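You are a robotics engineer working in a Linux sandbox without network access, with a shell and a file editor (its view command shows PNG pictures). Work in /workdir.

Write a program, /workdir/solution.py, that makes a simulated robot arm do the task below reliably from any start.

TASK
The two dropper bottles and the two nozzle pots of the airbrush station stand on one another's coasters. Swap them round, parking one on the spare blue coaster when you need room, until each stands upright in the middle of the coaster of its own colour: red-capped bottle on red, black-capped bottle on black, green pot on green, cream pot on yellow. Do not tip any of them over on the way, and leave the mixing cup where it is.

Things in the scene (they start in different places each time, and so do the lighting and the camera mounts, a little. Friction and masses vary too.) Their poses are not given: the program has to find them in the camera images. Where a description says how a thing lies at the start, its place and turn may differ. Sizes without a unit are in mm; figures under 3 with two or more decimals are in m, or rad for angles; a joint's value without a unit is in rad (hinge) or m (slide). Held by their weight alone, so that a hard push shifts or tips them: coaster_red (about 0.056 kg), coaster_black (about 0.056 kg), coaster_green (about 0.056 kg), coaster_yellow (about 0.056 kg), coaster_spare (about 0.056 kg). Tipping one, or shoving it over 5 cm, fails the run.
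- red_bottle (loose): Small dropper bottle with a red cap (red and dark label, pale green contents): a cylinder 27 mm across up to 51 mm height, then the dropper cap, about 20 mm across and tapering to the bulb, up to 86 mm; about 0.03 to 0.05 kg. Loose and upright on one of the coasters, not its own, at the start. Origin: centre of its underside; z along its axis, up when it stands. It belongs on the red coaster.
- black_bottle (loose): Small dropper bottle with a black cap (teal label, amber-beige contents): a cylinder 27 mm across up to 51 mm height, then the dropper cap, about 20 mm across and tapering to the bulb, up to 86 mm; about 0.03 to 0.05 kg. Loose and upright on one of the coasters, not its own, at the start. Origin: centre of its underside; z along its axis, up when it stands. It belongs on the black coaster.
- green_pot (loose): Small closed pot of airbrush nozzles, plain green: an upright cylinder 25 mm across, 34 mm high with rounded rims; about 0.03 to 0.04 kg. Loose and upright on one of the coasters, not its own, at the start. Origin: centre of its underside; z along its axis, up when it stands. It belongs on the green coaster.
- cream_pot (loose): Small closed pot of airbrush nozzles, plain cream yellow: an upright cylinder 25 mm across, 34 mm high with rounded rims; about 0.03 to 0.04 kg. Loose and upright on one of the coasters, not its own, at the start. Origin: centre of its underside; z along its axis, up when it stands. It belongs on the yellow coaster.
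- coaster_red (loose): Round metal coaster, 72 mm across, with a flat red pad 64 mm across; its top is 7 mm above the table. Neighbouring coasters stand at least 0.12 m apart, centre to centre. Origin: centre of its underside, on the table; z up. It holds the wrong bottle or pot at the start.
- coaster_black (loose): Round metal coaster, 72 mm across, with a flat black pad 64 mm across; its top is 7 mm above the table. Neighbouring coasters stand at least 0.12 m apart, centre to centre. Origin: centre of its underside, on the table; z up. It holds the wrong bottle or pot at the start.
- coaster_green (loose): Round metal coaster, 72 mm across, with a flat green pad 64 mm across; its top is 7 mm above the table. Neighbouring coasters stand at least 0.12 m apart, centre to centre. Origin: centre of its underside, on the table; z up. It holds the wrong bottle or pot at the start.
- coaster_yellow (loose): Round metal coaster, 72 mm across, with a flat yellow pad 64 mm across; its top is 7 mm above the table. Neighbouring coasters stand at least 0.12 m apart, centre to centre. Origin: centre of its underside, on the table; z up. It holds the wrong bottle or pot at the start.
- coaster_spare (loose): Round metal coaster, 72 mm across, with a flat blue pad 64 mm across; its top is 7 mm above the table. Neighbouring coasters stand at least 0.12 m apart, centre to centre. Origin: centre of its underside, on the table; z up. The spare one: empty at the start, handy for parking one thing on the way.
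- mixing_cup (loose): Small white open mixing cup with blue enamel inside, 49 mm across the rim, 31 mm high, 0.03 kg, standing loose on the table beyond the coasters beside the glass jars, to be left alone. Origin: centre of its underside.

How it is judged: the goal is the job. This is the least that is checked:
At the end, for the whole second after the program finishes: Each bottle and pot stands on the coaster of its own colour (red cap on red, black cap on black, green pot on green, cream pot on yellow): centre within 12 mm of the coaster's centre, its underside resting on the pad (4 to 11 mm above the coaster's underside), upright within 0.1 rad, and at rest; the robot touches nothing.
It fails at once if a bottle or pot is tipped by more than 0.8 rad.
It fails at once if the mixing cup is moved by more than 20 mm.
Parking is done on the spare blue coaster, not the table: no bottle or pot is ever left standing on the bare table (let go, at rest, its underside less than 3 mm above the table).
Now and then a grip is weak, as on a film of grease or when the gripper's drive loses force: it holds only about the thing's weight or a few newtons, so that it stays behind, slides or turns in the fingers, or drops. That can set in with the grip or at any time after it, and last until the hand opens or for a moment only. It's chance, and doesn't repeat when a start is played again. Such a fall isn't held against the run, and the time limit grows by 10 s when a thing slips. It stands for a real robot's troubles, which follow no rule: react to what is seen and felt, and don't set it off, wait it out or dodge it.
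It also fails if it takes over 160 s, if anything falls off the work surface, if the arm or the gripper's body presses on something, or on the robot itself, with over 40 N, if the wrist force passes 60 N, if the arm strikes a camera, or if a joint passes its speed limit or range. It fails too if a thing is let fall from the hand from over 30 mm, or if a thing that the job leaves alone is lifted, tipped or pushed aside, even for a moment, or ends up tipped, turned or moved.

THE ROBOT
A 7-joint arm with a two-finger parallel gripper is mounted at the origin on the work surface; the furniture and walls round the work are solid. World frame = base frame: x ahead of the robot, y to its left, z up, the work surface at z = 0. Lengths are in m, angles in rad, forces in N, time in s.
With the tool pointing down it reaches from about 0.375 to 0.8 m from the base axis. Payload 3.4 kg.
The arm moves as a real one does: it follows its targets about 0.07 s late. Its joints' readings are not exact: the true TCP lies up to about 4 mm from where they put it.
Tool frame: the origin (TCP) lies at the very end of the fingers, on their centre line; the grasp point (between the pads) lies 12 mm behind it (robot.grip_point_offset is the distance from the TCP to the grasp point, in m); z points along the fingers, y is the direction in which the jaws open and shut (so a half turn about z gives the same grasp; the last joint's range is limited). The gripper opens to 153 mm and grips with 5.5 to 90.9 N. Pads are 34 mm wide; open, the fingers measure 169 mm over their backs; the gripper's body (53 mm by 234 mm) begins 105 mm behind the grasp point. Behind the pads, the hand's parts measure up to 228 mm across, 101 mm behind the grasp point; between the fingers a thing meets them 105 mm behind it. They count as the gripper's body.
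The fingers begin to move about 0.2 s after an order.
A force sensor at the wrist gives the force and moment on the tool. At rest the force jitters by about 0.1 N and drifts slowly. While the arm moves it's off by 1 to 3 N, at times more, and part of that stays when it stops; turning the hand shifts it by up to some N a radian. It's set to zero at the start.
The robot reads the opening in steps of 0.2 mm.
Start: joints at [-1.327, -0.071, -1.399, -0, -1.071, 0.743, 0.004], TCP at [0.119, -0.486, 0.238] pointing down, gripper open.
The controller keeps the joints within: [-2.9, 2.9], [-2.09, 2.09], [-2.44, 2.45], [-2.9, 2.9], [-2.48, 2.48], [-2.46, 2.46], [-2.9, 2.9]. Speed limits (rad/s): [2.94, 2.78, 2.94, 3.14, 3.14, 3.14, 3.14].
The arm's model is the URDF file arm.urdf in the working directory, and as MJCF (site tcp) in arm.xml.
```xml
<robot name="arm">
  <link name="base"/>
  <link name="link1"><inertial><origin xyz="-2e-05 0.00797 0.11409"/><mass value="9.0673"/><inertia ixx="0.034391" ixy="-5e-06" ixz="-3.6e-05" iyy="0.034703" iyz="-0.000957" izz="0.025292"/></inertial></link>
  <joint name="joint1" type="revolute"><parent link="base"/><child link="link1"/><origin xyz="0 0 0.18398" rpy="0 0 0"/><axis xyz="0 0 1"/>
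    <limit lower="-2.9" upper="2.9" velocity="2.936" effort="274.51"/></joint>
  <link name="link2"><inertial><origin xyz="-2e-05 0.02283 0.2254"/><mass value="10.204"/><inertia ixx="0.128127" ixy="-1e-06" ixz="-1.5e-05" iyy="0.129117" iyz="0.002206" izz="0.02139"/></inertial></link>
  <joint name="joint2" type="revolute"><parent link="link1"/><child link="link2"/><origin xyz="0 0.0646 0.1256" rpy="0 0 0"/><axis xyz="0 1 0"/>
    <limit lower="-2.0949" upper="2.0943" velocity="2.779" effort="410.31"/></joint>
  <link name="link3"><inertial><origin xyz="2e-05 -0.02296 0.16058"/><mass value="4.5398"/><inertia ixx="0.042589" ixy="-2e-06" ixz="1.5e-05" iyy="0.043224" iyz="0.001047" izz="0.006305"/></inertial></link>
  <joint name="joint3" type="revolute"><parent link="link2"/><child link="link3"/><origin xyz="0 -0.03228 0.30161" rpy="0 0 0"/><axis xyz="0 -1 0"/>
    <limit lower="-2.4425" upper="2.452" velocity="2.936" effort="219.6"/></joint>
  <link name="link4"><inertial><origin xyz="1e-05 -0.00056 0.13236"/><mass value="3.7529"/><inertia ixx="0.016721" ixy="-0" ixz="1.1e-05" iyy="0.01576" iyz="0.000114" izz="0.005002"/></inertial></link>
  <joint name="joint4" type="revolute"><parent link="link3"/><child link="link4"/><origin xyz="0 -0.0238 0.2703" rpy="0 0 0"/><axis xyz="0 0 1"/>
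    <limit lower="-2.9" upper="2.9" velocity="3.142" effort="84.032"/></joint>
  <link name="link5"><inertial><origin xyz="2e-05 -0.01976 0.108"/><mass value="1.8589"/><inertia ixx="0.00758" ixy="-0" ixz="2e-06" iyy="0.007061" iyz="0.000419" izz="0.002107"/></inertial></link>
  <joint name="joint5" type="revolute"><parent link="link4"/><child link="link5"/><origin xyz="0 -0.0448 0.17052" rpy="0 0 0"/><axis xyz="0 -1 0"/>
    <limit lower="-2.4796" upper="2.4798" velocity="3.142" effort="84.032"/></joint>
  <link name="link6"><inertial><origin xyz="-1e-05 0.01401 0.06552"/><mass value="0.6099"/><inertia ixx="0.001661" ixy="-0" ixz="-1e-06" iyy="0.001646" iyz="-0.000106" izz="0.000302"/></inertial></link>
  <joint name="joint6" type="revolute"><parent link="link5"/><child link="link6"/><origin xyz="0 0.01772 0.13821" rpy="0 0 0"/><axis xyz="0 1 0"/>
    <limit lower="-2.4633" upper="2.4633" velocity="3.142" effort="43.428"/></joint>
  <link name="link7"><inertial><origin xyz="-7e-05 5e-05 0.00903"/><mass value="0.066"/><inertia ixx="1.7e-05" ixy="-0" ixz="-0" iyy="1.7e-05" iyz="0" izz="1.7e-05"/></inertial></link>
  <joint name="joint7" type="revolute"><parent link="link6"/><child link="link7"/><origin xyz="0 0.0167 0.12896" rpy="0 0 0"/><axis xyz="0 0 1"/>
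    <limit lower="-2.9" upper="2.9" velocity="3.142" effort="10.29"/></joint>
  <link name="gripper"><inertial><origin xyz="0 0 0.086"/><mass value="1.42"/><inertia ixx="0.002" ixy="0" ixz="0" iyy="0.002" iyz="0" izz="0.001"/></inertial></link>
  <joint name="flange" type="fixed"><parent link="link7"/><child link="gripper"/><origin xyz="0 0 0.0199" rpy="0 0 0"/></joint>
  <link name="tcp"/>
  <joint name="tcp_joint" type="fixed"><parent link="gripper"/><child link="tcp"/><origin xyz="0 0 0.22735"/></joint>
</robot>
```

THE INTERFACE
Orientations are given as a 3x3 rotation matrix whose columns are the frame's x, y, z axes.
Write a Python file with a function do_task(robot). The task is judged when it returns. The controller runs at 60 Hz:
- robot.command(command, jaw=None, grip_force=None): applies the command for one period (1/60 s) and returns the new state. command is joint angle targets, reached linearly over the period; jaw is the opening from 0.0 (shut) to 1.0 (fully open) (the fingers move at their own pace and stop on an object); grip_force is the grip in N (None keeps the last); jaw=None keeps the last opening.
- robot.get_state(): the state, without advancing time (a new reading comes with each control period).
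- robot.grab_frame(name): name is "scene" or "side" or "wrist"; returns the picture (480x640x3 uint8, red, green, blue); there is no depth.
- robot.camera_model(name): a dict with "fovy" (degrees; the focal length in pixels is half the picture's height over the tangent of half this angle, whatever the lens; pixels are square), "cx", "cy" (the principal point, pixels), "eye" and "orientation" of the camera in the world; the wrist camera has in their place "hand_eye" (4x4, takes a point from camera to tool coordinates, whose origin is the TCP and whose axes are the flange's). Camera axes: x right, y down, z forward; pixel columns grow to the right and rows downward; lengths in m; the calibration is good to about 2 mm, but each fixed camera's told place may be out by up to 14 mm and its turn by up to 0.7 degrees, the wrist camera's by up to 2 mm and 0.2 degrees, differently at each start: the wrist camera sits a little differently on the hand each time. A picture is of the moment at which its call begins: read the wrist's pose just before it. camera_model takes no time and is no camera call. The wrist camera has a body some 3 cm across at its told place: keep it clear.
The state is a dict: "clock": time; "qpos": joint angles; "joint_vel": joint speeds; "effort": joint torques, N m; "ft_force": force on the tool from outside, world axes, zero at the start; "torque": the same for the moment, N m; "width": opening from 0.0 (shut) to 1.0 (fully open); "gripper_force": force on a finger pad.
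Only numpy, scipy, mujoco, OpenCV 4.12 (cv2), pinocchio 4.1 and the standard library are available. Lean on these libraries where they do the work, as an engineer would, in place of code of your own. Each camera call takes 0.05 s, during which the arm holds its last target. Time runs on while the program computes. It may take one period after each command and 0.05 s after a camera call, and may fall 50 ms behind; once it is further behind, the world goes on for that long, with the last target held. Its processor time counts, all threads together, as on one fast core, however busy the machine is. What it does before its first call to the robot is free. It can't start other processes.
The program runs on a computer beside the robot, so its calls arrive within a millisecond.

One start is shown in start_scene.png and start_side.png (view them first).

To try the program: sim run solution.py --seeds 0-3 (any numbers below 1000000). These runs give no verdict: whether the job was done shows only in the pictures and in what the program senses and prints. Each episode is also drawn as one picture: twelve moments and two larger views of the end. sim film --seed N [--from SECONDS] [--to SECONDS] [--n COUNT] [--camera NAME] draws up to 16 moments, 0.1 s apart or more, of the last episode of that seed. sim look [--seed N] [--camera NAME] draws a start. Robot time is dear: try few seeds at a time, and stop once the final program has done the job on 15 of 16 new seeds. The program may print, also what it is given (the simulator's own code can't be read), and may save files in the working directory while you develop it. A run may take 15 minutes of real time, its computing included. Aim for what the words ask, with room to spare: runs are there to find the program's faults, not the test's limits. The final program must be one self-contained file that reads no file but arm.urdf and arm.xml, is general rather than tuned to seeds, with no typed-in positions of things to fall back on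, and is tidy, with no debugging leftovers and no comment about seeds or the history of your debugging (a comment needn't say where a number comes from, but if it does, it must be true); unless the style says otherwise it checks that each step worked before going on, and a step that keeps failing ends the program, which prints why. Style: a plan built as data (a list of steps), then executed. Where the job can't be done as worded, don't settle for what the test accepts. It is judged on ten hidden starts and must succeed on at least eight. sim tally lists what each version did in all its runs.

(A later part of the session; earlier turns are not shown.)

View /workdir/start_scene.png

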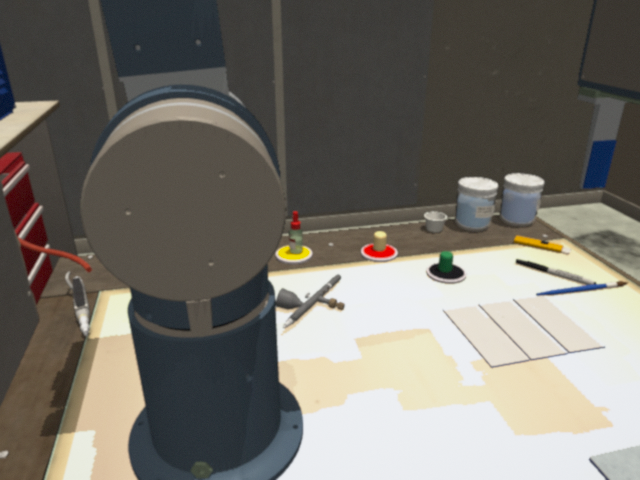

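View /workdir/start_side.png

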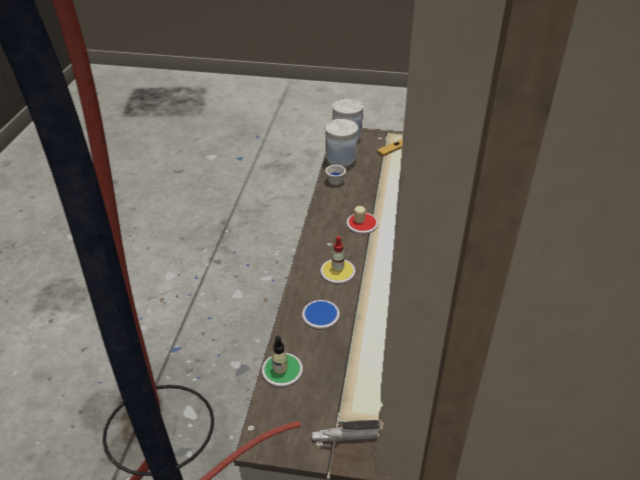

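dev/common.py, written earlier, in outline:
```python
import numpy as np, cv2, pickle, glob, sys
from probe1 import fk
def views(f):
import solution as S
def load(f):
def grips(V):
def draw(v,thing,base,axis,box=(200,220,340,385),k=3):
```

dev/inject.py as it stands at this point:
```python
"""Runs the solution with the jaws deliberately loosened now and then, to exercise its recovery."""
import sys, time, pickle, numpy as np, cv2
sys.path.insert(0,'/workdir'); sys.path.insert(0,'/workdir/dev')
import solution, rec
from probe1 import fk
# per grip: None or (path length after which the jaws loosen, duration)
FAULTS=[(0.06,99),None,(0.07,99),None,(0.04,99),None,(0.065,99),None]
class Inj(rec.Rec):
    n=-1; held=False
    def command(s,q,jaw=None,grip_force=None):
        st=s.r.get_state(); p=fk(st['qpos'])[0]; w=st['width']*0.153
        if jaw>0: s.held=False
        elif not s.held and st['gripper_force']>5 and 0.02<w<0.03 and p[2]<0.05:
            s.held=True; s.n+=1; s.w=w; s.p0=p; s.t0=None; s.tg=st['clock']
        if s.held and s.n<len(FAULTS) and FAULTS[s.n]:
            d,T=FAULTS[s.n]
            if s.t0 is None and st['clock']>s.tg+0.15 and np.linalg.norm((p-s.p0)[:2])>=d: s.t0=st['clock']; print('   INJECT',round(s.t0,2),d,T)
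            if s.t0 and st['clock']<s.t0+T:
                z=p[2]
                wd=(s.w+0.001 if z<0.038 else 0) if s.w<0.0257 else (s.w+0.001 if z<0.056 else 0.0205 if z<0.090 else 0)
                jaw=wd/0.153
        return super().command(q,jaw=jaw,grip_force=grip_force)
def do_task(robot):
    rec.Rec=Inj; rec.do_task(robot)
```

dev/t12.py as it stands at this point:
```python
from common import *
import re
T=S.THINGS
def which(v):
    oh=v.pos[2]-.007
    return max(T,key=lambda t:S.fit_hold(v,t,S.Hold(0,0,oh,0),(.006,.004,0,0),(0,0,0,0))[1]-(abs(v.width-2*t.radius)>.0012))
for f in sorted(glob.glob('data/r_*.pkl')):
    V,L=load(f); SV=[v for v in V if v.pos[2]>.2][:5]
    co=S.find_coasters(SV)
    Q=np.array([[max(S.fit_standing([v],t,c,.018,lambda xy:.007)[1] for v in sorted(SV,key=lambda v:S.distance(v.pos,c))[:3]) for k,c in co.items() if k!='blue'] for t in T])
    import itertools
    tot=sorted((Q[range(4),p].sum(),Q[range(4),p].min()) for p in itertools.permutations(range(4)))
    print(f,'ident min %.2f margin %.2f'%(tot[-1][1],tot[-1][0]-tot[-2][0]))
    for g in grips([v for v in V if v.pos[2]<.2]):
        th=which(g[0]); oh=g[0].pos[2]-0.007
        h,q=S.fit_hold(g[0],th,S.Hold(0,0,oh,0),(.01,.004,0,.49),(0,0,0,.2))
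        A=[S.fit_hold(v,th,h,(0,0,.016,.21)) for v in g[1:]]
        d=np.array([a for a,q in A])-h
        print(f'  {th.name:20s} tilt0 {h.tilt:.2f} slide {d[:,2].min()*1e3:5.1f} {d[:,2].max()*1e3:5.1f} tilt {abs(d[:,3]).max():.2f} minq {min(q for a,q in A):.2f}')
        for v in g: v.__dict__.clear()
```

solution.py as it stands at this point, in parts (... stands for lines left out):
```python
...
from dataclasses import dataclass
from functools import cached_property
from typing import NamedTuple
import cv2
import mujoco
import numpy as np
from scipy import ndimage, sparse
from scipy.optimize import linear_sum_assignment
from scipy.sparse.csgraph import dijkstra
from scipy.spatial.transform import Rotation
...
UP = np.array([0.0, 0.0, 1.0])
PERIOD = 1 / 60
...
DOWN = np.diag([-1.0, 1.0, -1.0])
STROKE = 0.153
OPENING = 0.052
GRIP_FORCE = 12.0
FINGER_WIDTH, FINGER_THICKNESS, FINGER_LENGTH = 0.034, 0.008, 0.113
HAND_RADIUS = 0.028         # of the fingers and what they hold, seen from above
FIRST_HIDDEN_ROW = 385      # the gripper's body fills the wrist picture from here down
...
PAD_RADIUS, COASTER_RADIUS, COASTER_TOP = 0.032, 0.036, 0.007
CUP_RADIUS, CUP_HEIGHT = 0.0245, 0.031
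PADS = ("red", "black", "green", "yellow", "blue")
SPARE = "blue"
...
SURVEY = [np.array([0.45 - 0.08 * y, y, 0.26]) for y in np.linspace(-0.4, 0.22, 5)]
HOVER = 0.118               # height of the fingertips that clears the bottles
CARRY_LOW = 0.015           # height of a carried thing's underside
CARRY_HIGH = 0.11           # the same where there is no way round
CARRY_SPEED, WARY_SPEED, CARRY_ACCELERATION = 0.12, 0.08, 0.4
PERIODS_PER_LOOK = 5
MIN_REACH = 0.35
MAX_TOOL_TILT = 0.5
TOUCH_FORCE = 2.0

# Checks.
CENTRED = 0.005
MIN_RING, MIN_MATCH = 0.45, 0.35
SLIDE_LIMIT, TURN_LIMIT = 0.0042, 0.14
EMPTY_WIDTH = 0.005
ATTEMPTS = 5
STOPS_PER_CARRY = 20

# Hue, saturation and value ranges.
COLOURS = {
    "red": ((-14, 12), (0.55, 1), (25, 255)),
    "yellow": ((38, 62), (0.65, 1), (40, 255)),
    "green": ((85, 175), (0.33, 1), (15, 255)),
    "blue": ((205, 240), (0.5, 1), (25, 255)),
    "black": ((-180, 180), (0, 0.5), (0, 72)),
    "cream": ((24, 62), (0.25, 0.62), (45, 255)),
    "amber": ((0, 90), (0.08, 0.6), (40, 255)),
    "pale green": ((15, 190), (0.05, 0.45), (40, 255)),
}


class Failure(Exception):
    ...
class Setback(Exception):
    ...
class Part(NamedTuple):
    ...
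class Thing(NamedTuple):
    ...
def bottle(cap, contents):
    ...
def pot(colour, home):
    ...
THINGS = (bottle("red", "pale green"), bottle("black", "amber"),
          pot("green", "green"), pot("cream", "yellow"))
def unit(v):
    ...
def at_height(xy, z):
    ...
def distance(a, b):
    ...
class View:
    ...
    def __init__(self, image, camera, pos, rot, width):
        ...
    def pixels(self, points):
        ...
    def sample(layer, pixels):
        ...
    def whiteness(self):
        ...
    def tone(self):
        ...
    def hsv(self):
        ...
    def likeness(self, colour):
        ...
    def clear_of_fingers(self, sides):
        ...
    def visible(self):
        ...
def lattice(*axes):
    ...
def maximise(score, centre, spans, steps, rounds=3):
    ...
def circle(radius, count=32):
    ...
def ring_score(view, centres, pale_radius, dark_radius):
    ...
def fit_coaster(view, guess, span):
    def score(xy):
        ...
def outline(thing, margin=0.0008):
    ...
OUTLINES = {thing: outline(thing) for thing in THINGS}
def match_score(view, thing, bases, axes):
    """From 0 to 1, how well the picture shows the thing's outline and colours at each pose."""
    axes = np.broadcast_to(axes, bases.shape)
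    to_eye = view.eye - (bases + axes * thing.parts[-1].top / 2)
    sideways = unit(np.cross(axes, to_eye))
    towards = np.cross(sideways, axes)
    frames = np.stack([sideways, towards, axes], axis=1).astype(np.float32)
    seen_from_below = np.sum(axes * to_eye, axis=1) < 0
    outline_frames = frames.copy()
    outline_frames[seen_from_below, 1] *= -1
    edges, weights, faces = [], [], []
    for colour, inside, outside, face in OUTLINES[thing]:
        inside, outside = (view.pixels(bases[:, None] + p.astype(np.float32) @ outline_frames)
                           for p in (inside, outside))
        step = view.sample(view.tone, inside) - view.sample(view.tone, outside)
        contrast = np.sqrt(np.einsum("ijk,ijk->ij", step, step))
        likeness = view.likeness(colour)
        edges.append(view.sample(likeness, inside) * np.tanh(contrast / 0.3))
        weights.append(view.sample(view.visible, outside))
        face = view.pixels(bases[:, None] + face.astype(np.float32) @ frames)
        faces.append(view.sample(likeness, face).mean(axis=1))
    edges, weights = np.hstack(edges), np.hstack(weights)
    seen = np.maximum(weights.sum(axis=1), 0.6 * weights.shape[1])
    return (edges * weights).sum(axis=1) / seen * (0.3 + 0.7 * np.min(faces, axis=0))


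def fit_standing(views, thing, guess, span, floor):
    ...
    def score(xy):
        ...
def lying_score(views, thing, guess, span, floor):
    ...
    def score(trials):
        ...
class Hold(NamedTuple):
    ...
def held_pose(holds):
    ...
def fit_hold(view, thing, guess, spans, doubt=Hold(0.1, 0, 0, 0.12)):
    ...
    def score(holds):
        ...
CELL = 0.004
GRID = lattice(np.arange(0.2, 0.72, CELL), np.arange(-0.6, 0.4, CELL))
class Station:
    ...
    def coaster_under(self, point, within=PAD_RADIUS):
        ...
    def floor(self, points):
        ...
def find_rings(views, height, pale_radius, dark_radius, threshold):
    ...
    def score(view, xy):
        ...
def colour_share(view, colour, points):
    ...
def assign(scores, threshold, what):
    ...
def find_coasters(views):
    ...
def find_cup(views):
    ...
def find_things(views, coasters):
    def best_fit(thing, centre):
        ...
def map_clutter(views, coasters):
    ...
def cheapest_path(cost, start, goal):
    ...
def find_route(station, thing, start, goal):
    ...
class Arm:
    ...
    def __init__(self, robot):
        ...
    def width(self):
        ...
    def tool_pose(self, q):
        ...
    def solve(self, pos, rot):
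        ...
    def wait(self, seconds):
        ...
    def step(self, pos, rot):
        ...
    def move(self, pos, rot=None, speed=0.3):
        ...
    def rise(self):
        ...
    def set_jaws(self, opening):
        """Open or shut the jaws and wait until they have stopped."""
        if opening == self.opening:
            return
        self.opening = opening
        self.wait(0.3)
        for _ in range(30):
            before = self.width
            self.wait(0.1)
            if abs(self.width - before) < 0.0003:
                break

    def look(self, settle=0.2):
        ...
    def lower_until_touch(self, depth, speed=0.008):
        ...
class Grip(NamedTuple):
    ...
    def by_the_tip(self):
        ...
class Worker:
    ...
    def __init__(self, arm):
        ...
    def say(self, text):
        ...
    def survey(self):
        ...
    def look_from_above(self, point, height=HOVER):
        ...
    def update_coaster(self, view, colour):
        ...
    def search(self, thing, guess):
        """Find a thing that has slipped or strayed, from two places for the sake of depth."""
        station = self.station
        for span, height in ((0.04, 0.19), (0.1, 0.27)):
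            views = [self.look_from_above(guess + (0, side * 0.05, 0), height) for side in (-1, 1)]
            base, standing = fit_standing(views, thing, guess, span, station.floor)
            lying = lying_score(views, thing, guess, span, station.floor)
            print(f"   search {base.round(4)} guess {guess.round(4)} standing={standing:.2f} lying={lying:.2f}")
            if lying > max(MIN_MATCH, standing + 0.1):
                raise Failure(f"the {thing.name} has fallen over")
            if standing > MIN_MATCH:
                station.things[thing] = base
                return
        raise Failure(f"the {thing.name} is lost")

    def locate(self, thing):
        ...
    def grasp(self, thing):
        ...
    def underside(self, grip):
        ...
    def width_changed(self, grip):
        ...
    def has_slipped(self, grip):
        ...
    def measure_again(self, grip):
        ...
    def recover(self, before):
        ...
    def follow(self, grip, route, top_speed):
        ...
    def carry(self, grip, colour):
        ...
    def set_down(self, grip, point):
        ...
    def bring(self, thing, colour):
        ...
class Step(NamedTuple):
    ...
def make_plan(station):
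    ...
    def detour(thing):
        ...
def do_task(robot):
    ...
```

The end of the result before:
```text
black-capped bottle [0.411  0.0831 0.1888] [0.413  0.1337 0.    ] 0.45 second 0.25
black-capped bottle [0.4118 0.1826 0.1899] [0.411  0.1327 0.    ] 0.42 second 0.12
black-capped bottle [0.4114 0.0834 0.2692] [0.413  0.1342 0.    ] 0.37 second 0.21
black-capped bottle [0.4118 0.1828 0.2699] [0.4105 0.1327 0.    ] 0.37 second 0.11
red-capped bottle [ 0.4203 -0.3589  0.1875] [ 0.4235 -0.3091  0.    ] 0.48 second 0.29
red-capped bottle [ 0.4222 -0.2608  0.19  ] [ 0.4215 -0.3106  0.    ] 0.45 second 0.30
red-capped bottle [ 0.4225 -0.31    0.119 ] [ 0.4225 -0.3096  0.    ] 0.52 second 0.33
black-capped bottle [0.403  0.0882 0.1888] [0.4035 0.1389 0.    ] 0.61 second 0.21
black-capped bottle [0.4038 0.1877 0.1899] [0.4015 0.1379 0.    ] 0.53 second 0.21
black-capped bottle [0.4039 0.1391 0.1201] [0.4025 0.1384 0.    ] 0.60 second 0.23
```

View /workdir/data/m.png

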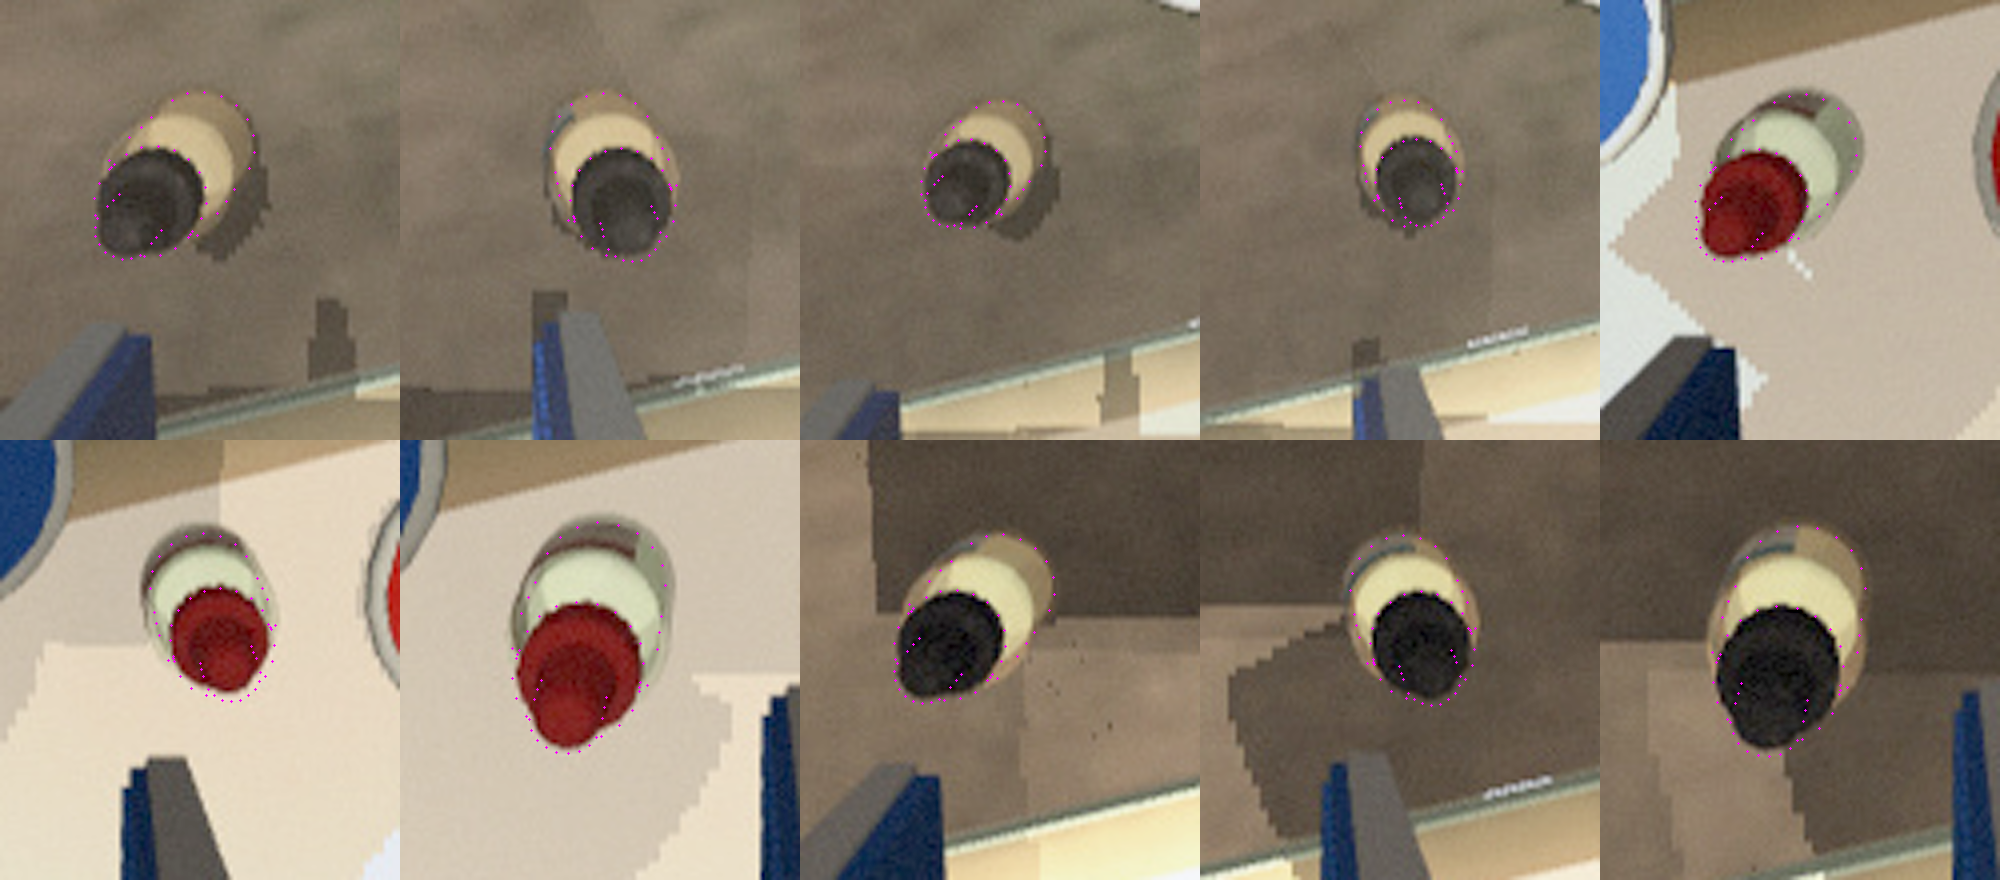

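```bash
cd /workdir; python - <<'E'
s=open('solution.py').read()
def rep(a,b):
    global s
    assert s.count(a)==1,(a,s.count(a)); s=s.replace(a,b)
rep('MIN_RING, MIN_MATCH = 0.45, 0.35','MIN_RING, MIN_MATCH = 0.45, 0.3\nMIN_LEAD = 0.2               # a match worth a closer look')
rep('if lying > max(MIN_MATCH, standing + 0.1):','if lying > max(MIN_MATCH, 1.3 * standing):')
rep('if standing > MIN_MATCH:','if standing > MIN_LEAD:')
rep('(0, 0.5), (0, 72))','(0, 0.5), (0, 80))')
rep('''            if abs(self.width - before) < 0.0003:
                break
''','''            if abs(self.width - before) < 0.0003 and self.width > opening - 0.003:
                return
        raise Failure("the jaws do not follow")
''')
open('solution.py','w').write(s)
E
cat > dev/t16.py <<'E'
from common import *
rng=np.random.default_rng(0); maps=[]; allc=[]; ims=[]
for f in sorted(glob.glob('data/r_*.pkl'))[3:]:
    V=load(f)[0][:5]; co=S.find_coasters(V); cup=S.find_cup(V); cl=S.map_clutter(V,co); maps.append((cl,cup)); allc+=list(co.values()); th=S.find_things(V,co)
    im=np.dstack([np.clip(cl/0.03,0,1)*200]*3).astype(np.uint8); im=cv2.resize(im,None,fx=4,fy=4,interpolation=cv2.INTER_NEAREST)
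    px=lambda p:tuple(int(x) for x in ((p[:2]-S.GRID[0,0])*1000+2)[::-1])
    for c in co.values(): cv2.circle(im,px(c),36,(0,0,255),2)
    cv2.circle(im,px(cup),25,(0,255,0),2); st=S.Station(co,th,cup,cl)
    for s in S.make_plan(st)[:-4]:
        p,h=S.find_route(st,s.thing,st.things[s.thing],co[s.coaster]); st.things[s.thing]=co[s.coaster]
        cv2.polylines(im,[np.array([px(x) for x in p])],False,(255,0,0),2)
    ims.append(cv2.resize(im[::-1,::-1],None,fx=.6,fy=.6,interpolation=cv2.INTER_AREA))
sheet(ims[:6],3)
allc=np.array(allc); print(allc.min(0),allc.max(0))
hi=n=0; longest=0
for k in range(120):
    cl,cup=maps[k%len(maps)]; cs=[]
    while len(cs)<5:
        if rng.random()<.002: cs=[]
        c=allc[rng.integers(len(allc))]+np.r_[rng.normal(0,.015,2),0]
        if all(S.distance(c,o)>.1 for o in cs) and S.distance(c,cup)>.08: cs.append(c)
    co=dict(zip(S.PADS,cs))
    while True:
        p=rng.permutation(4)
        if all(p!=range(4)): break
    st=S.Station(co,{t:cs[i] for t,i in zip(S.THINGS,p)},cup,cl); tot=0
    for s in S.make_plan(st)[:-4]:
        r,h=S.find_route(st,s.thing,st.things[s.thing],co[s.coaster]); st.things[s.thing]=co[s.coaster]; n+=1; hi+=h>.05; tot+=S.distance(r[1:],r[:-1]).sum()
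    longest=max(longest,tot)
print(hi,n,longest)
E
python dev/t16.py
```

View /workdir/data/m.png

```text
[ 0.3499 -0.3982  0.007 ] [0.5278 0.2454 0.007 ]
0 644 2.5927464733807986
```

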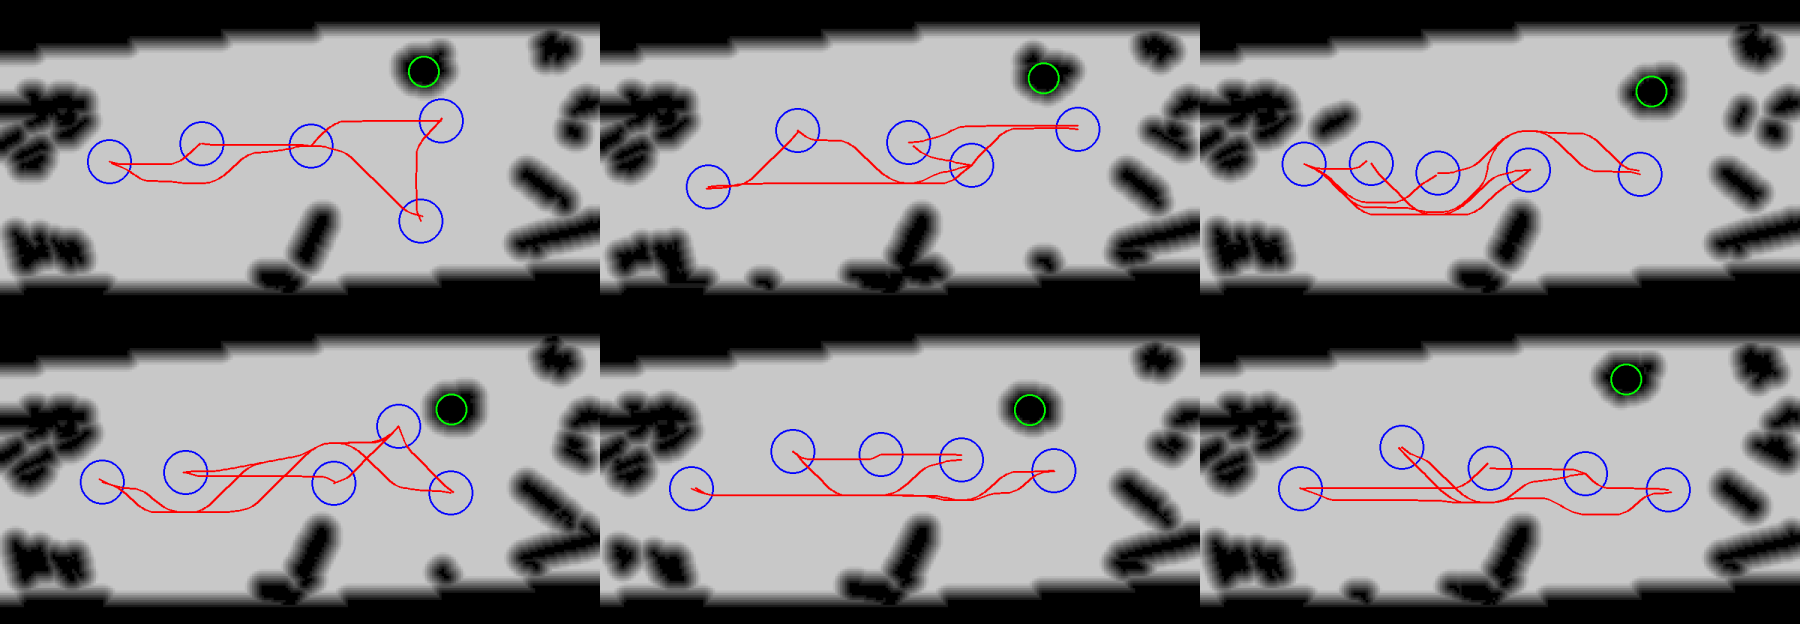

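```bash
cd /workdir; sed -i 's/^FAULTS=.*/FAULTS=[(0.018,99),None,(0.026,99),None,(0.033,99),None,(0.022,99),None]/' dev/inject.py; sim run dev/inject.py --seeds 9-10 > data/log4.txt; grep -v 'h=0.015\|check:\|move:\|park:\|touch' data/log4.txt | cut -c1-130
```

```text
seed 9: ran (115.96 s, 0.78 s of it while the program computed)
  peaks (forces smoothed over 0.04 s; joint_speed as a share of its limit): {'wrist_N': 25.95, 'joint_speed': 0.37}
  printed:
       locate green pot [ 0.478  -0.2051  0.007 ] q=0.79
       grasp w=0.0246 f=12.0 [ 0.002  -0.001   0.0106  0.    ] q=0.92
       INJECT 12.09 0.018 99
       recover w=0.0257 f=0.0 z=0.0257 [ 0.0045 -0.001   0.0251  0.    ] q=0.86
     12.7 s  the green pot has slid 14 mm and turned 0.00 rad in the fingers
     13.4 s  the green pot has slipped out of the fingers
       search [ 0.4785 -0.1545  0.    ] guess [ 0.4775 -0.1535  0.0061] standing=0.78 lying=0.33
     16.8 s  found the green pot again
       locate green pot [ 0.4785 -0.1545  0.    ] q=0.88
       grasp w=0.0246 f=12.0 [ 0.002  -0.001   0.0176  0.    ] q=0.95
       locate green pot [ 0.4796 -0.0722  0.007 ] q=0.91
     24.8 s  the green pot stands on the blue coaster, 1.2 mm off centre
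       locate black-capped bottle [0.4218 0.237  0.007 ] q=0.61
       grasp w=0.0268 f=12.0 [ 0.0005 -0.0025  0.0209  0.    ] q=0.77
       INJECT 28.91 0.026 99
       recover w=0.0278 f=0.1 z=0.0359 [ 0.0005 -0.0025  0.0354  0.    ] q=0.61
     29.4 s  the black-capped bottle has slid 14 mm and turned 0.00 rad in the fingers
       recover w=0.0278 f=0.0 z=0.0496 [ 0.0005 -0.0025  0.0509  0.    ] q=0.54
     30.3 s  the black-capped bottle has slid 16 mm and turned 0.00 rad in the fingers
     31.1 s  the black-capped bottle has slid to its tip and turned 0.00 rad in the fingers
     31.9 s  the black-capped bottle has slipped out of the fingers
       search [0.4105 0.1815 0.    ] guess [0.412  0.1815 0.015 ] standing=0.32 lying=0.22
     34.9 s  found the black-capped bottle again
       locate black-capped bottle [0.411 0.182 0.   ] q=0.48
       grasp w=0.0268 f=12.0 [ 0.001  -0.0025  0.0279  0.    ] q=0.66
       locate black-capped bottle [ 0.4705 -0.2052  0.007 ] q=0.53
     46.9 s  the black-capped bottle stands on the black coaster, 0.6 mm off centre
       locate red-capped bottle [ 0.4503 -0.357   0.007 ] q=0.39
       grasp w=0.0268 f=12.0 [-0.001  -0.002   0.0208  0.    ] q=0.76
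       INJECT 50.69 0.033 99
       recover w=0.0278 f=0.0 z=0.0360 [-0.005  -0.002   0.0368  0.    ] q=0.64
     51.3 s  the red-capped bottle has slid 16 mm and turned 0.00 rad in the fingers
       recover w=0.0278 f=0.0 z=0.0515 [-0.005  -0.002   0.0543  0.    ] q=0.57
     52.0 s  the red-capped bottle has slid 18 mm and turned 0.00 rad in the fingers
     52.8 s  the red-capped bottle has slid to its tip and turned 0.00 rad in the fingers
     53.6 s  the red-capped bottle has slipped out of the fingers
       search [ 0.4278 -0.3015  0.    ] guess [ 0.4298 -0.304   0.015 ] standing=0.26 lying=0.14
     56.6 s  found the red-capped bottle again
       locate red-capped bottle [ 0.4268 -0.303   0.    ] q=0.40
       grasp w=0.0268 f=12.0 [-0.0015 -0.0025  0.0278  0.    ] q=0.74
       locate red-capped bottle [0.4239 0.2451 0.007 ] q=0.71
     70.8 s  the red-capped bottle stands on the red coaster, 1.0 mm off centre
       locate cream pot [0.4834 0.0724 0.007 ] q=0.89
       grasp w=0.0246 f=12.0 [ 0.0015 -0.001   0.0106  0.    ] q=0.98
       INJECT 74.68 0.022 99
       recover w=0.0257 f=0.0 z=0.0257 [ 0.0015 -0.001   0.0301  0.    ] q=0.62
     75.3 s  the cream pot has slid 20 mm and turned 0.00 rad in the fingers
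     76.0 s  the cream pot has slipped out of the fingers
       search [0.4457 0.0337 0.    ] guess [0.4432 0.0352 0.0111] standing=0.49 lying=0.30
     79.4 s  found the cream pot again
       locate cream pot [0.4452 0.0332 0.    ] q=0.51
       grasp w=0.0246 f=12.0 [ 0.001  -0.0015  0.0176  0.    ] q=0.73
     82.7 s  the cream pot has slipped out of the fingers
       search [0.4467 0.0302 0.    ] guess [ 0.4442  0.0317 -0.0014] standing=0.50 lying=0.28
     86.0 s  found the cream pot again
       locate cream pot [0.4462 0.0297 0.    ] q=0.52
       grasp w=0.0246 f=12.0 [ 0.0015 -0.001   0.0176  0.    ] q=0.74
       locate cream pot [ 0.4525 -0.3606  0.007 ] q=0.89
     98.8 s  the cream pot stands on the yellow coaster, 1.0 mm off centre
       locate green pot [ 0.4796 -0.0722  0.007 ] q=0.92
       grasp w=0.0246 f=12.0 [ 0.0015 -0.001   0.0106  0.    ] q=0.95
       locate green pot [0.4856 0.0759 0.007 ] q=0.71
    108.3 s  the green pot stands on the green coaster, 1.4 mm off centre
       locate cream pot [ 0.4525 -0.3606  0.007 ] q=0.89
    110.2 s  the cream pot stands on the yellow coaster, 1.0 mm off centre
       locate black-capped bottle [ 0.4705 -0.2052  0.007 ] q=0.53
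    111.4 s  the black-capped bottle stands on the black coaster, 1.0 mm off centre
       locate green pot [0.4856 0.0759 0.007 ] q=0.72
    112.9 s  the green pot stands on the green coaster, 1.4 mm off centre
       locate red-capped bottle [0.4239 0.2456 0.007 ] q=0.68
    114.2 s  the red-capped bottle stands on the red coaster, 1.3 mm off centre
    114.2 s  done
    data/r_1799221898813.pkl
seed 10: ran (126.97 s, 1.26 s of it while the program computed)
  peaks (forces smoothed over 0.04 s; joint_speed as a share of its limit): {'wrist_N': 24.19, 'joint_speed': 0.49}
  printed:
       locate green pot [ 0.4804 -0.0054  0.007 ] q=1.00
       grasp w=0.0246 f=12.0 [0.0005 0.0005 0.0106 0.    ] q=1.00
       INJECT 11.83 0.018 99
       recover w=0.0257 f=0.1 z=0.0257 [ 0.0005  0.0005  0.0206 -0.105 ] q=0.87
     12.4 s  the green pot has slid 10 mm and turned 0.11 rad in the fingers
     13.1 s  the green pot has slid to its tip and turned 0.11 rad in the fingers
     13.8 s  the green pot has slipped out of the fingers
       search [0.4449 0.0382 0.    ] guess [0.4469 0.0362 0.015 ] standing=0.92 lying=0.40
     17.1 s  found the green pot again
       locate green pot [0.4454 0.0372 0.    ] q=0.94
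       grasp w=0.0246 f=12.0 [0.0015 0.0005 0.0177 0.    ] q=0.99
       locate green pot [0.4481 0.2075 0.007 ] q=0.97
     26.2 s  the green pot stands on the blue coaster, 0.5 mm off centre
       locate cream pot [ 0.4745 -0.3132  0.007 ] q=0.89
       grasp w=0.0246 f=12.0 [0.001  0.0005 0.0106 0.    ] q=1.00
       INJECT 30.84 0.026 99
       recover w=0.0257 f=0.0 z=0.0257 [0.001  0.0005 0.0251 0.    ] q=0.81
     31.4 s  the cream pot has slid 14 mm and turned 0.00 rad in the fingers
     32.1 s  the cream pot has slipped out of the fingers
       search [ 0.4482 -0.2673  0.    ] guess [ 0.4477 -0.2678  0.0061] standing=0.49 lying=0.33
     35.5 s  found the cream pot again
       locate cream pot [ 0.4477 -0.2673  0.    ] q=0.52
       grasp w=0.0246 f=12.0 [0.001  0.0005 0.0176 0.    ] q=0.88
     38.7 s  the cream pot has slipped out of the fingers
       search [ 0.4492 -0.2738  0.    ] guess [ 0.4467 -0.2668 -0.0014] standing=0.47 lying=0.35
     42.1 s  found the cream pot again
       locate cream pot [ 0.4487 -0.2733  0.    ] q=0.51
       grasp w=0.0246 f=12.0 [0.001  0.0005 0.0176 0.    ] q=0.87
       INJECT 46.04 0.033 99
       recover w=0.0257 f=0.0 z=0.0327 [-0.0015  0.0005  0.0301  0.    ] q=0.56
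     46.6 s  the cream pot has slid 12 mm and turned 0.00 rad in the fingers
     47.3 s  the cream pot has slipped out of the fingers
       search [ 0.4161 -0.2203  0.    ] guess [ 0.4166 -0.2208  0.0111] standing=0.57 lying=0.37
     50.7 s  found the cream pot again
       locate cream pot [ 0.4161 -0.2208  0.    ] q=0.55
       grasp w=0.0246 f=12.0 [0.001  0.0005 0.0176 0.    ] q=0.70
       locate cream pot [ 0.475  -0.0032  0.007 ] q=0.95
     60.8 s  the cream pot stands on the yellow coaster, 0.5 mm off centre
       locate green pot [0.4486 0.2075 0.007 ] q=0.98
       grasp w=0.0246 f=12.0 [0.001  0.0005 0.0106 0.    ] q=1.00
       INJECT 64.69 0.022 99
       recover w=0.0257 f=0.0 z=0.0256 [-0.001   0.0005  0.0266  0.    ] q=0.89
     65.3 s  the green pot has slid 16 mm and turned 0.00 rad in the fingers
     66.0 s  the green pot has slipped out of the fingers
       search [0.4328 0.1581 0.    ] guess [0.4323 0.1581 0.0076] standing=0.90 lying=0.36
     69.4 s  found the green pot again
       locate green pot [0.4328 0.1576 0.    ] q=0.94
       grasp w=0.0246 f=12.0 [0.0005 0.0005 0.0176 0.    ] q=0.99
       locate green pot [ 0.4763 -0.3159  0.007 ] q=0.66
     82.8 s  the green pot stands on the green coaster, 1.8 mm off centre
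       locate red-capped bottle [ 0.3403 -0.2979  0.007 ] q=0.69
       grasp w=0.0268 f=12.0 [ 0.001  -0.0005  0.0208  0.    ] q=0.74
       locate red-capped bottle [0.4481 0.2085 0.007 ] q=0.61
     96.8 s  the red-capped bottle stands on the blue coaster, 0.4 mm off centre
       locate black-capped bottle [ 0.4798 -0.1252  0.007 ] q=0.67
       grasp w=0.0268 f=12.0 [ 0.0005 -0.0005  0.0209  0.    ] q=0.88
       locate black-capped bottle [ 0.336  -0.2979  0.007 ] q=0.74
    107.5 s  the black-capped bottle stands on the black coaster, 1.3 mm off centre
       locate red-capped bottle [0.4476 0.2085 0.007 ] q=0.62
       grasp w=0.0268 f=12.0 [-0.0005 -0.001   0.0208  0.    ] q=0.79
       locate red-capped bottle [ 0.4833 -0.123   0.007 ] q=0.70
    120.1 s  the red-capped bottle stands on the red coaster, 1.1 mm off centre
       locate green pot [ 0.4763 -0.3154  0.007 ] q=0.69
    121.4 s  the green pot stands on the green coaster, 1.4 mm off centre
       locate black-capped bottle [ 0.336  -0.2979  0.007 ] q=0.74
    122.6 s  the black-capped bottle stands on the black coaster, 1.6 mm off centre
       locate red-capped bottle [ 0.4833 -0.123   0.007 ] q=0.68
    124.0 s  the red-capped bottle stands on the red coaster, 1.5 mm off centre
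       locate cream pot [ 0.475  -0.0032  0.007 ] q=0.96
    125.1 s  the cream pot stands on the yellow coaster, 0.5 mm off centre
    125.1 s  done
    data/r_1799221670546.pkl
seed 9 drawn, picture: /workdir/pics/film_19_9.png
seed 10 drawn, picture: /workdir/pics/film_19_10.png
2 run
```

```bash
cd /workdir; cat > dev/t17.py <<'E'
from common import *
T=S.THINGS; ims=[]
for f,t0,t1 in(('data/r_1799221898813.pkl',80.2,82.8),('data/r_1799221670546.pkl',36.2,38.8)):
    V,L=load(f); print('peak',L[np.linalg.norm(L[:,3:6],axis=1).argmax(),:6])
    for r in L[(L[:,0]>t0+1)&(L[:,0]<t1)][::3]: print(f'{r[0]:.2f} z={fk(r[6:13])[0][2]*1000:.1f} w={r[1]*153:.1f} f={r[2]:.1f} j={r[13]:.1f} fz={r[5]:.1f}',end=' | ')
    print()
    vs=[v for v in V if t0-.7<v.t<t1]
    ims+=[draw(v,None,0,0,(200,190,340,355)) for v in (vs+vs[-1:]*4)[:4]]
V,L=load('data/r_1799221898813.pkl')
for t,g in((48.3,(0.4503,-0.357,0.007)),(54.8,(.4278,-.3015,0)),(55.7,(.4278,-.3015,0)),(57.4,(.4278,-.3015,0))):
    v=min([v for v in V if v.width>.04],key=lambda v:abs(v.t-t)); b,q=S.fit_standing([v],T[0],np.array(g),.01,lambda xy:g[2]); print(v.t,q)
    u=v.pixels(b[None])[0].astype(int); ims.append(cv2.resize(draw(v,T[0],b,S.UP,(u[0]-50,u[1]-40,u[0]+50,u[1]+78),4),(420,495)))
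sheet(ims,4)
E
python dev/t17.py
```

View /workdir/data/m.png

```text
peak [82.4667  0.007  13.3258 -1.2162  1.3856 26.3196]
81.22 z=24.3 w=52.0 f=0.0 j=0.3 fz=-1.0 | 81.27 z=20.1 w=52.0 f=0.0 j=0.3 fz=-1.2 | 81.32 z=17.6 w=52.0 f=0.0 j=0.3 fz=-1.0 | 81.37 z=16.4 w=52.0 f=0.0 j=0.3 fz=-0.7 | 81.42 z=16.4 w=52.0 f=0.0 j=0.0 fz=0.0 | 81.47 z=16.6 w=52.0 f=0.0 j=0.0 fz=-0.2 | 81.52 z=17.0 w=52.0 f=0.0 j=0.0 fz=0.1 | 81.57 z=17.4 w=52.0 f=0.0 j=0.0 fz=-0.3 | 81.62 z=17.6 w=51.2 f=0.0 j=0.0 fz=-0.3 | 81.67 z=17.6 w=44.5 f=0.0 j=0.0 fz=-0.2 | 81.72 z=17.6 w=34.9 f=0.0 j=0.0 fz=-0.3 | 81.77 z=17.6 w=24.6 f=12.7 j=0.0 fz=0.8 | 81.82 z=17.6 w=24.6 f=12.0 j=0.0 fz=-0.5 | 81.87 z=17.6 w=24.6 f=12.0 j=0.0 fz=-0.6 | 81.97 z=17.6 w=24.6 f=8.9 j=0.0 fz=0.2 | 82.02 z=17.6 w=24.8 f=3.1 j=0.0 fz=-0.4 | 82.07 z=17.9 w=24.8 f=2.7 j=0.0 fz=-1.0 | 82.12 z=19.5 w=24.8 f=2.6 j=0.0 fz=-1.3 | 82.17 z=23.1 w=24.8 f=2.6 j=0.0 fz=-1.9 | 82.22 z=28.2 w=24.8 f=2.6 j=0.0 fz=-0.4 | 82.27 z=32.9 w=24.4 f=2.6 j=0.0 fz=0.4 | 82.32 z=35.6 w=14.6 f=1.3 j=0.0 fz=3.8 | 82.37 z=36.0 w=5.1 f=0.0 j=0.0 fz=0.6 | 82.47 z=35.6 w=1.1 f=13.3 j=0.0 fz=26.3 | 82.52 z=35.6 w=1.1 f=11.3 j=0.0 fz=22.2 | 82.57 z=35.6 w=1.1 f=11.3 j=0.0 fz=22.3 | 82.62 z=35.6 w=1.1 f=11.2 j=0.0 fz=22.3 | 82.72 z=35.6 w=1.1 f=11.2 j=0.0 fz=22.1 | 82.77 z=35.6 w=1.1 f=11.2 j=0.0 fz=22.1 | 
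peak [38.5583  0.014  14.0106 -0.1538 -1.0804 28.3612]
37.21 z=37.1 w=52.0 f=0.0 j=0.3 fz=-0.7 | 37.26 z=29.9 w=52.0 f=0.0 j=0.3 fz=-0.8 | 37.31 z=24.2 w=52.0 f=0.0 j=0.3 fz=-0.5 | 37.36 z=20.1 w=52.0 f=0.0 j=0.3 fz=-0.9 | 37.41 z=17.5 w=52.0 f=0.0 j=0.3 fz=-0.4 | 37.46 z=16.4 w=52.0 f=0.0 j=0.3 fz=-0.6 | 37.51 z=16.3 w=52.0 f=0.0 j=0.0 fz=0.4 | 37.56 z=16.6 w=52.0 f=0.0 j=0.0 fz=0.1 | 37.61 z=17.0 w=52.0 f=0.0 j=0.0 fz=-0.1 | 37.66 z=17.3 w=52.0 f=0.0 j=0.0 fz=-0.1 | 37.71 z=17.5 w=51.2 f=0.0 j=0.0 fz=0.0 | 37.76 z=17.6 w=44.5 f=0.0 j=0.0 fz=0.1 | 37.81 z=17.6 w=34.9 f=0.0 j=0.0 fz=-0.2 | 37.86 z=17.6 w=24.6 f=12.3 j=0.0 fz=1.0 | 37.91 z=17.6 w=24.6 f=12.0 j=0.0 fz=0.4 | 37.96 z=17.6 w=24.6 f=12.0 j=0.0 fz=0.3 | 38.06 z=17.6 w=24.8 f=4.9 j=0.0 fz=0.5 | 38.11 z=17.6 w=24.8 f=1.9 j=0.0 fz=-0.3 | 38.16 z=18.1 w=24.8 f=1.7 j=0.0 fz=-0.8 | 38.21 z=19.9 w=24.8 f=1.7 j=0.0 fz=-1.4 | 38.26 z=23.8 w=24.8 f=1.7 j=0.0 fz=-1.3 | 38.31 z=28.9 w=24.8 f=1.6 j=0.0 fz=-0.3 | 38.36 z=33.6 w=24.6 f=1.6 j=0.0 fz=1.7 | 38.41 z=36.1 w=14.8 f=3.1 j=0.0 fz=6.0 | 38.46 z=36.5 w=8.8 f=0.0 j=0.0 fz=0.1 | 38.56 z=35.8 w=2.1 f=14.0 j=0.0 fz=28.4 | 38.61 z=35.9 w=2.1 f=10.2 j=0.0 fz=20.3 | 38.66 z=35.9 w=2.1 f=10.2 j=0.0 fz=20.2 | 38.71 z=35.9 w=2.1 f=10.2 j=0.0 fz=20.3 | 
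48.075 0.38234055042266846
55.5917 0.35527297854423523
55.5917 0.35527297854423523
57.6333 0.40617090463638306
```

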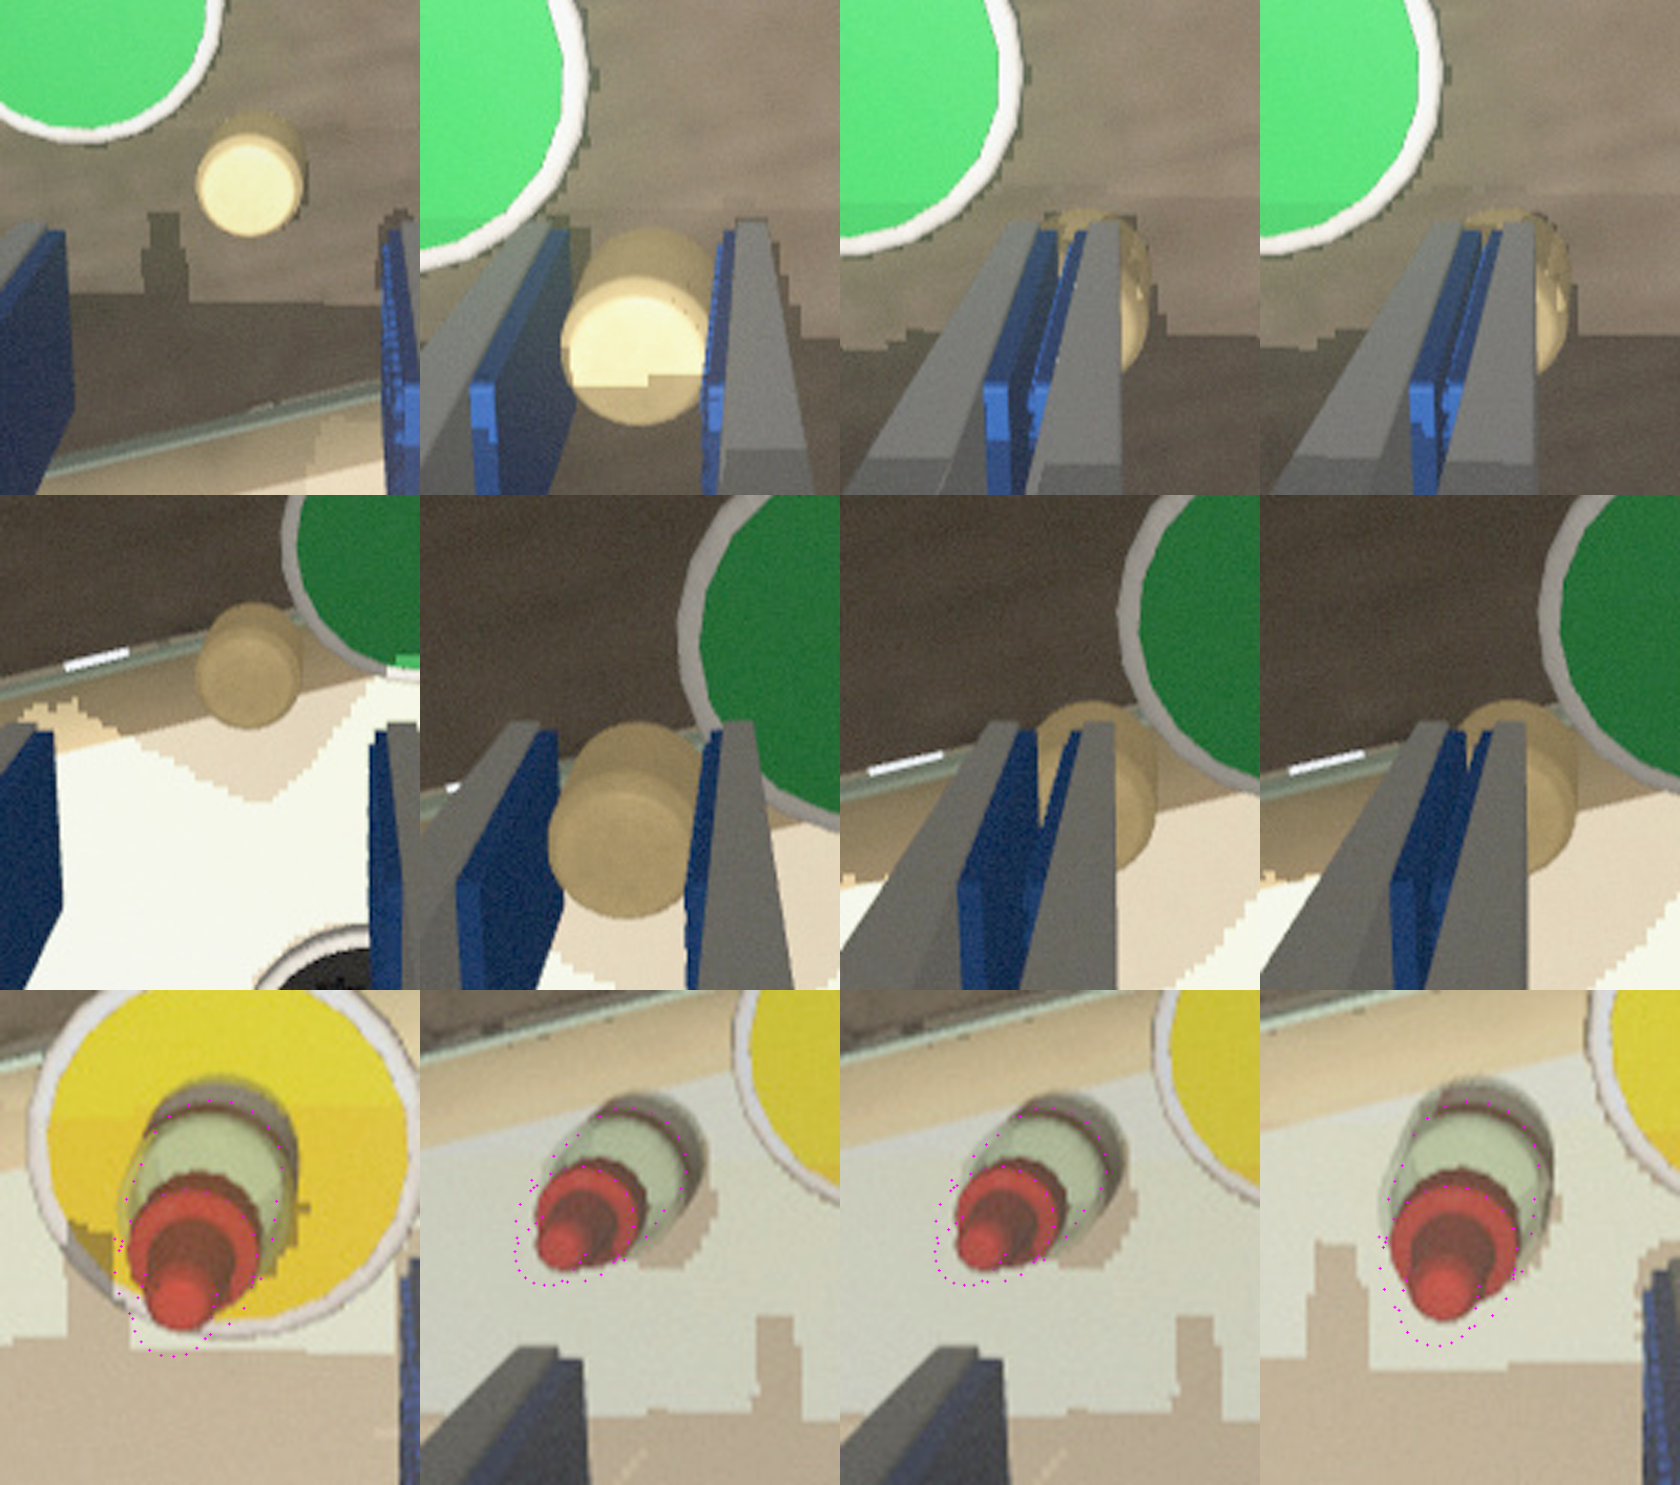

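```bash
cd /workdir; cat > dev/mk.py <<'E'
from common import *
T=S.THINGS; out=[]
for f in sorted(glob.glob('data/r_*.pkl')):
    d=pickle.load(open(f,'rb')); V,L=load(f); seen=[]
    for i,v in enumerate(V):
        if v.width>.04 and .11<v.pos[2]<.125 and i+1<len(V) and V[i+1].width<.04 and V[i+1].pos[2]<.04:
            g=V[i+1]; z=0.007 if min(S.fit_coaster(v,v.pos,.015)[1],1)>.6 else 0.
            th=max(T,key=lambda t:S.fit_hold(g,t,S.Hold(0,0,g.pos[2]-z),(.006,.004,0,0),(0,0,0,0))[1]-(abs(g.width-2*t.radius)>.0012))
            out.append((T.index(th),z,d['cam'],d['frames'][i],d['frames'][i+1],d['frames'][min(i+12,len(V)-1)]))
pickle.dump(out,open('data/pairs.pkl','wb')); print(len(out))
E
python dev/mk.py; cat > dev/t18.py <<'E'
from common import *
T=S.THINGS
def mkv(cam,fr):
    st,j=fr; im=np.zeros((480,640,3),np.uint8); im[:385]=cv2.imdecode(j,1)[...,::-1]
    return S.View(im,cam,*fk(st['qpos']),st['width']*S.STROKE)
D=[(k,z,mkv(c,a),mkv(c,b)) for k,z,c,a,b,_ in pickle.load(open('data/pairs.pkl','rb'))]
def ev(T,ks=range(4),full=True):
    R={k:[] for k in ks}
    for k,z,v,g in D:
        if k not in ks: continue
        th=T[k]; b,q=S.fit_standing([v],th,v.pos,.008,lambda xy:z)
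        h,qh=S.fit_hold(g,th,S.Hold(0,0,g.pos[2]-z),(.006,.004,0,0),(0,0,0,0))
        sec=0
        if full:
            xy=S.lattice(*[np.arange(-.03,.03,.002)]*2).reshape(-1,2); xy=xy[np.linalg.norm(xy,axis=1)>.003]+b[:2]
            sec=S.match_score(v,th,S.at_height(xy,z),S.UP).max()
        R[k].append((q,qh,(g.pos[0]-h.x-b[0])*1e3,q-sec))
    return {k:np.array(r) for k,r in R.items()}
if __name__=='__main__':
    for k,r in ev(T).items(): print(T[k].name,len(r),'min',r.min(0).round(2),'mean',r.mean(0).round(2),'max',r.max(0).round(2))
E
python dev/t18.py; python - <<'E'
s=open('solution.py').read()
def rep(a,b):
    global s
    assert s.count(a)==1,(a,s.count(a)); s=s.replace(a,b)
rep('''        edges.append(view.sample(likeness, inside) *''','''        unblurred = inside + 0.6 * (inside - outside)
        edges.append(view.sample(likeness, unblurred) *''')
rep('"red": ((-14, 12), (0.55, 1)','"red": ((-14, 16), (0.48, 1)')
open('solution.py','w').write(s)
E
echo; python dev/t18.py
```

```text
84
red-capped bottle 25 min [ 0.39  0.72 -1.13  0.15] mean [0.64 0.78 0.21 0.29] max [0.75 0.93 1.71 0.41]
black-capped bottle 18 min [ 0.47  0.66 -1.22  0.2 ] mean [ 0.68  0.8  -0.05  0.33] max [0.78 0.94 0.94 0.43]
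green pot 24 min [ 0.78  0.9  -1.42  0.4 ] mean [ 0.92  0.98 -0.45  0.55] max [1.   1.   0.33 0.65]
cream pot 17 min [ 0.51  0.68 -1.21  0.2 ] mean [ 0.79  0.93 -0.42  0.5 ] max [0.97 1.   0.18 0.65]

red-capped bottle 25 min [ 0.57  0.74 -1.26  0.22] mean [0.77 0.81 0.25 0.36] max [0.86 0.91 1.23 0.49]
black-capped bottle 18 min [ 0.47  0.66 -0.82  0.2 ] mean [0.75 0.81 0.23 0.37] max [0.92 0.94 1.04 0.55]
green pot 24 min [ 0.78  0.91 -1.22  0.36] mean [ 0.92  0.98 -0.47  0.5 ] max [1.   1.   0.55 0.6 ]
cream pot 17 min [ 0.51  0.69 -1.21  0.2 ] mean [ 0.78  0.93 -0.53  0.44] max [0.97 1.   0.18 0.59]
```

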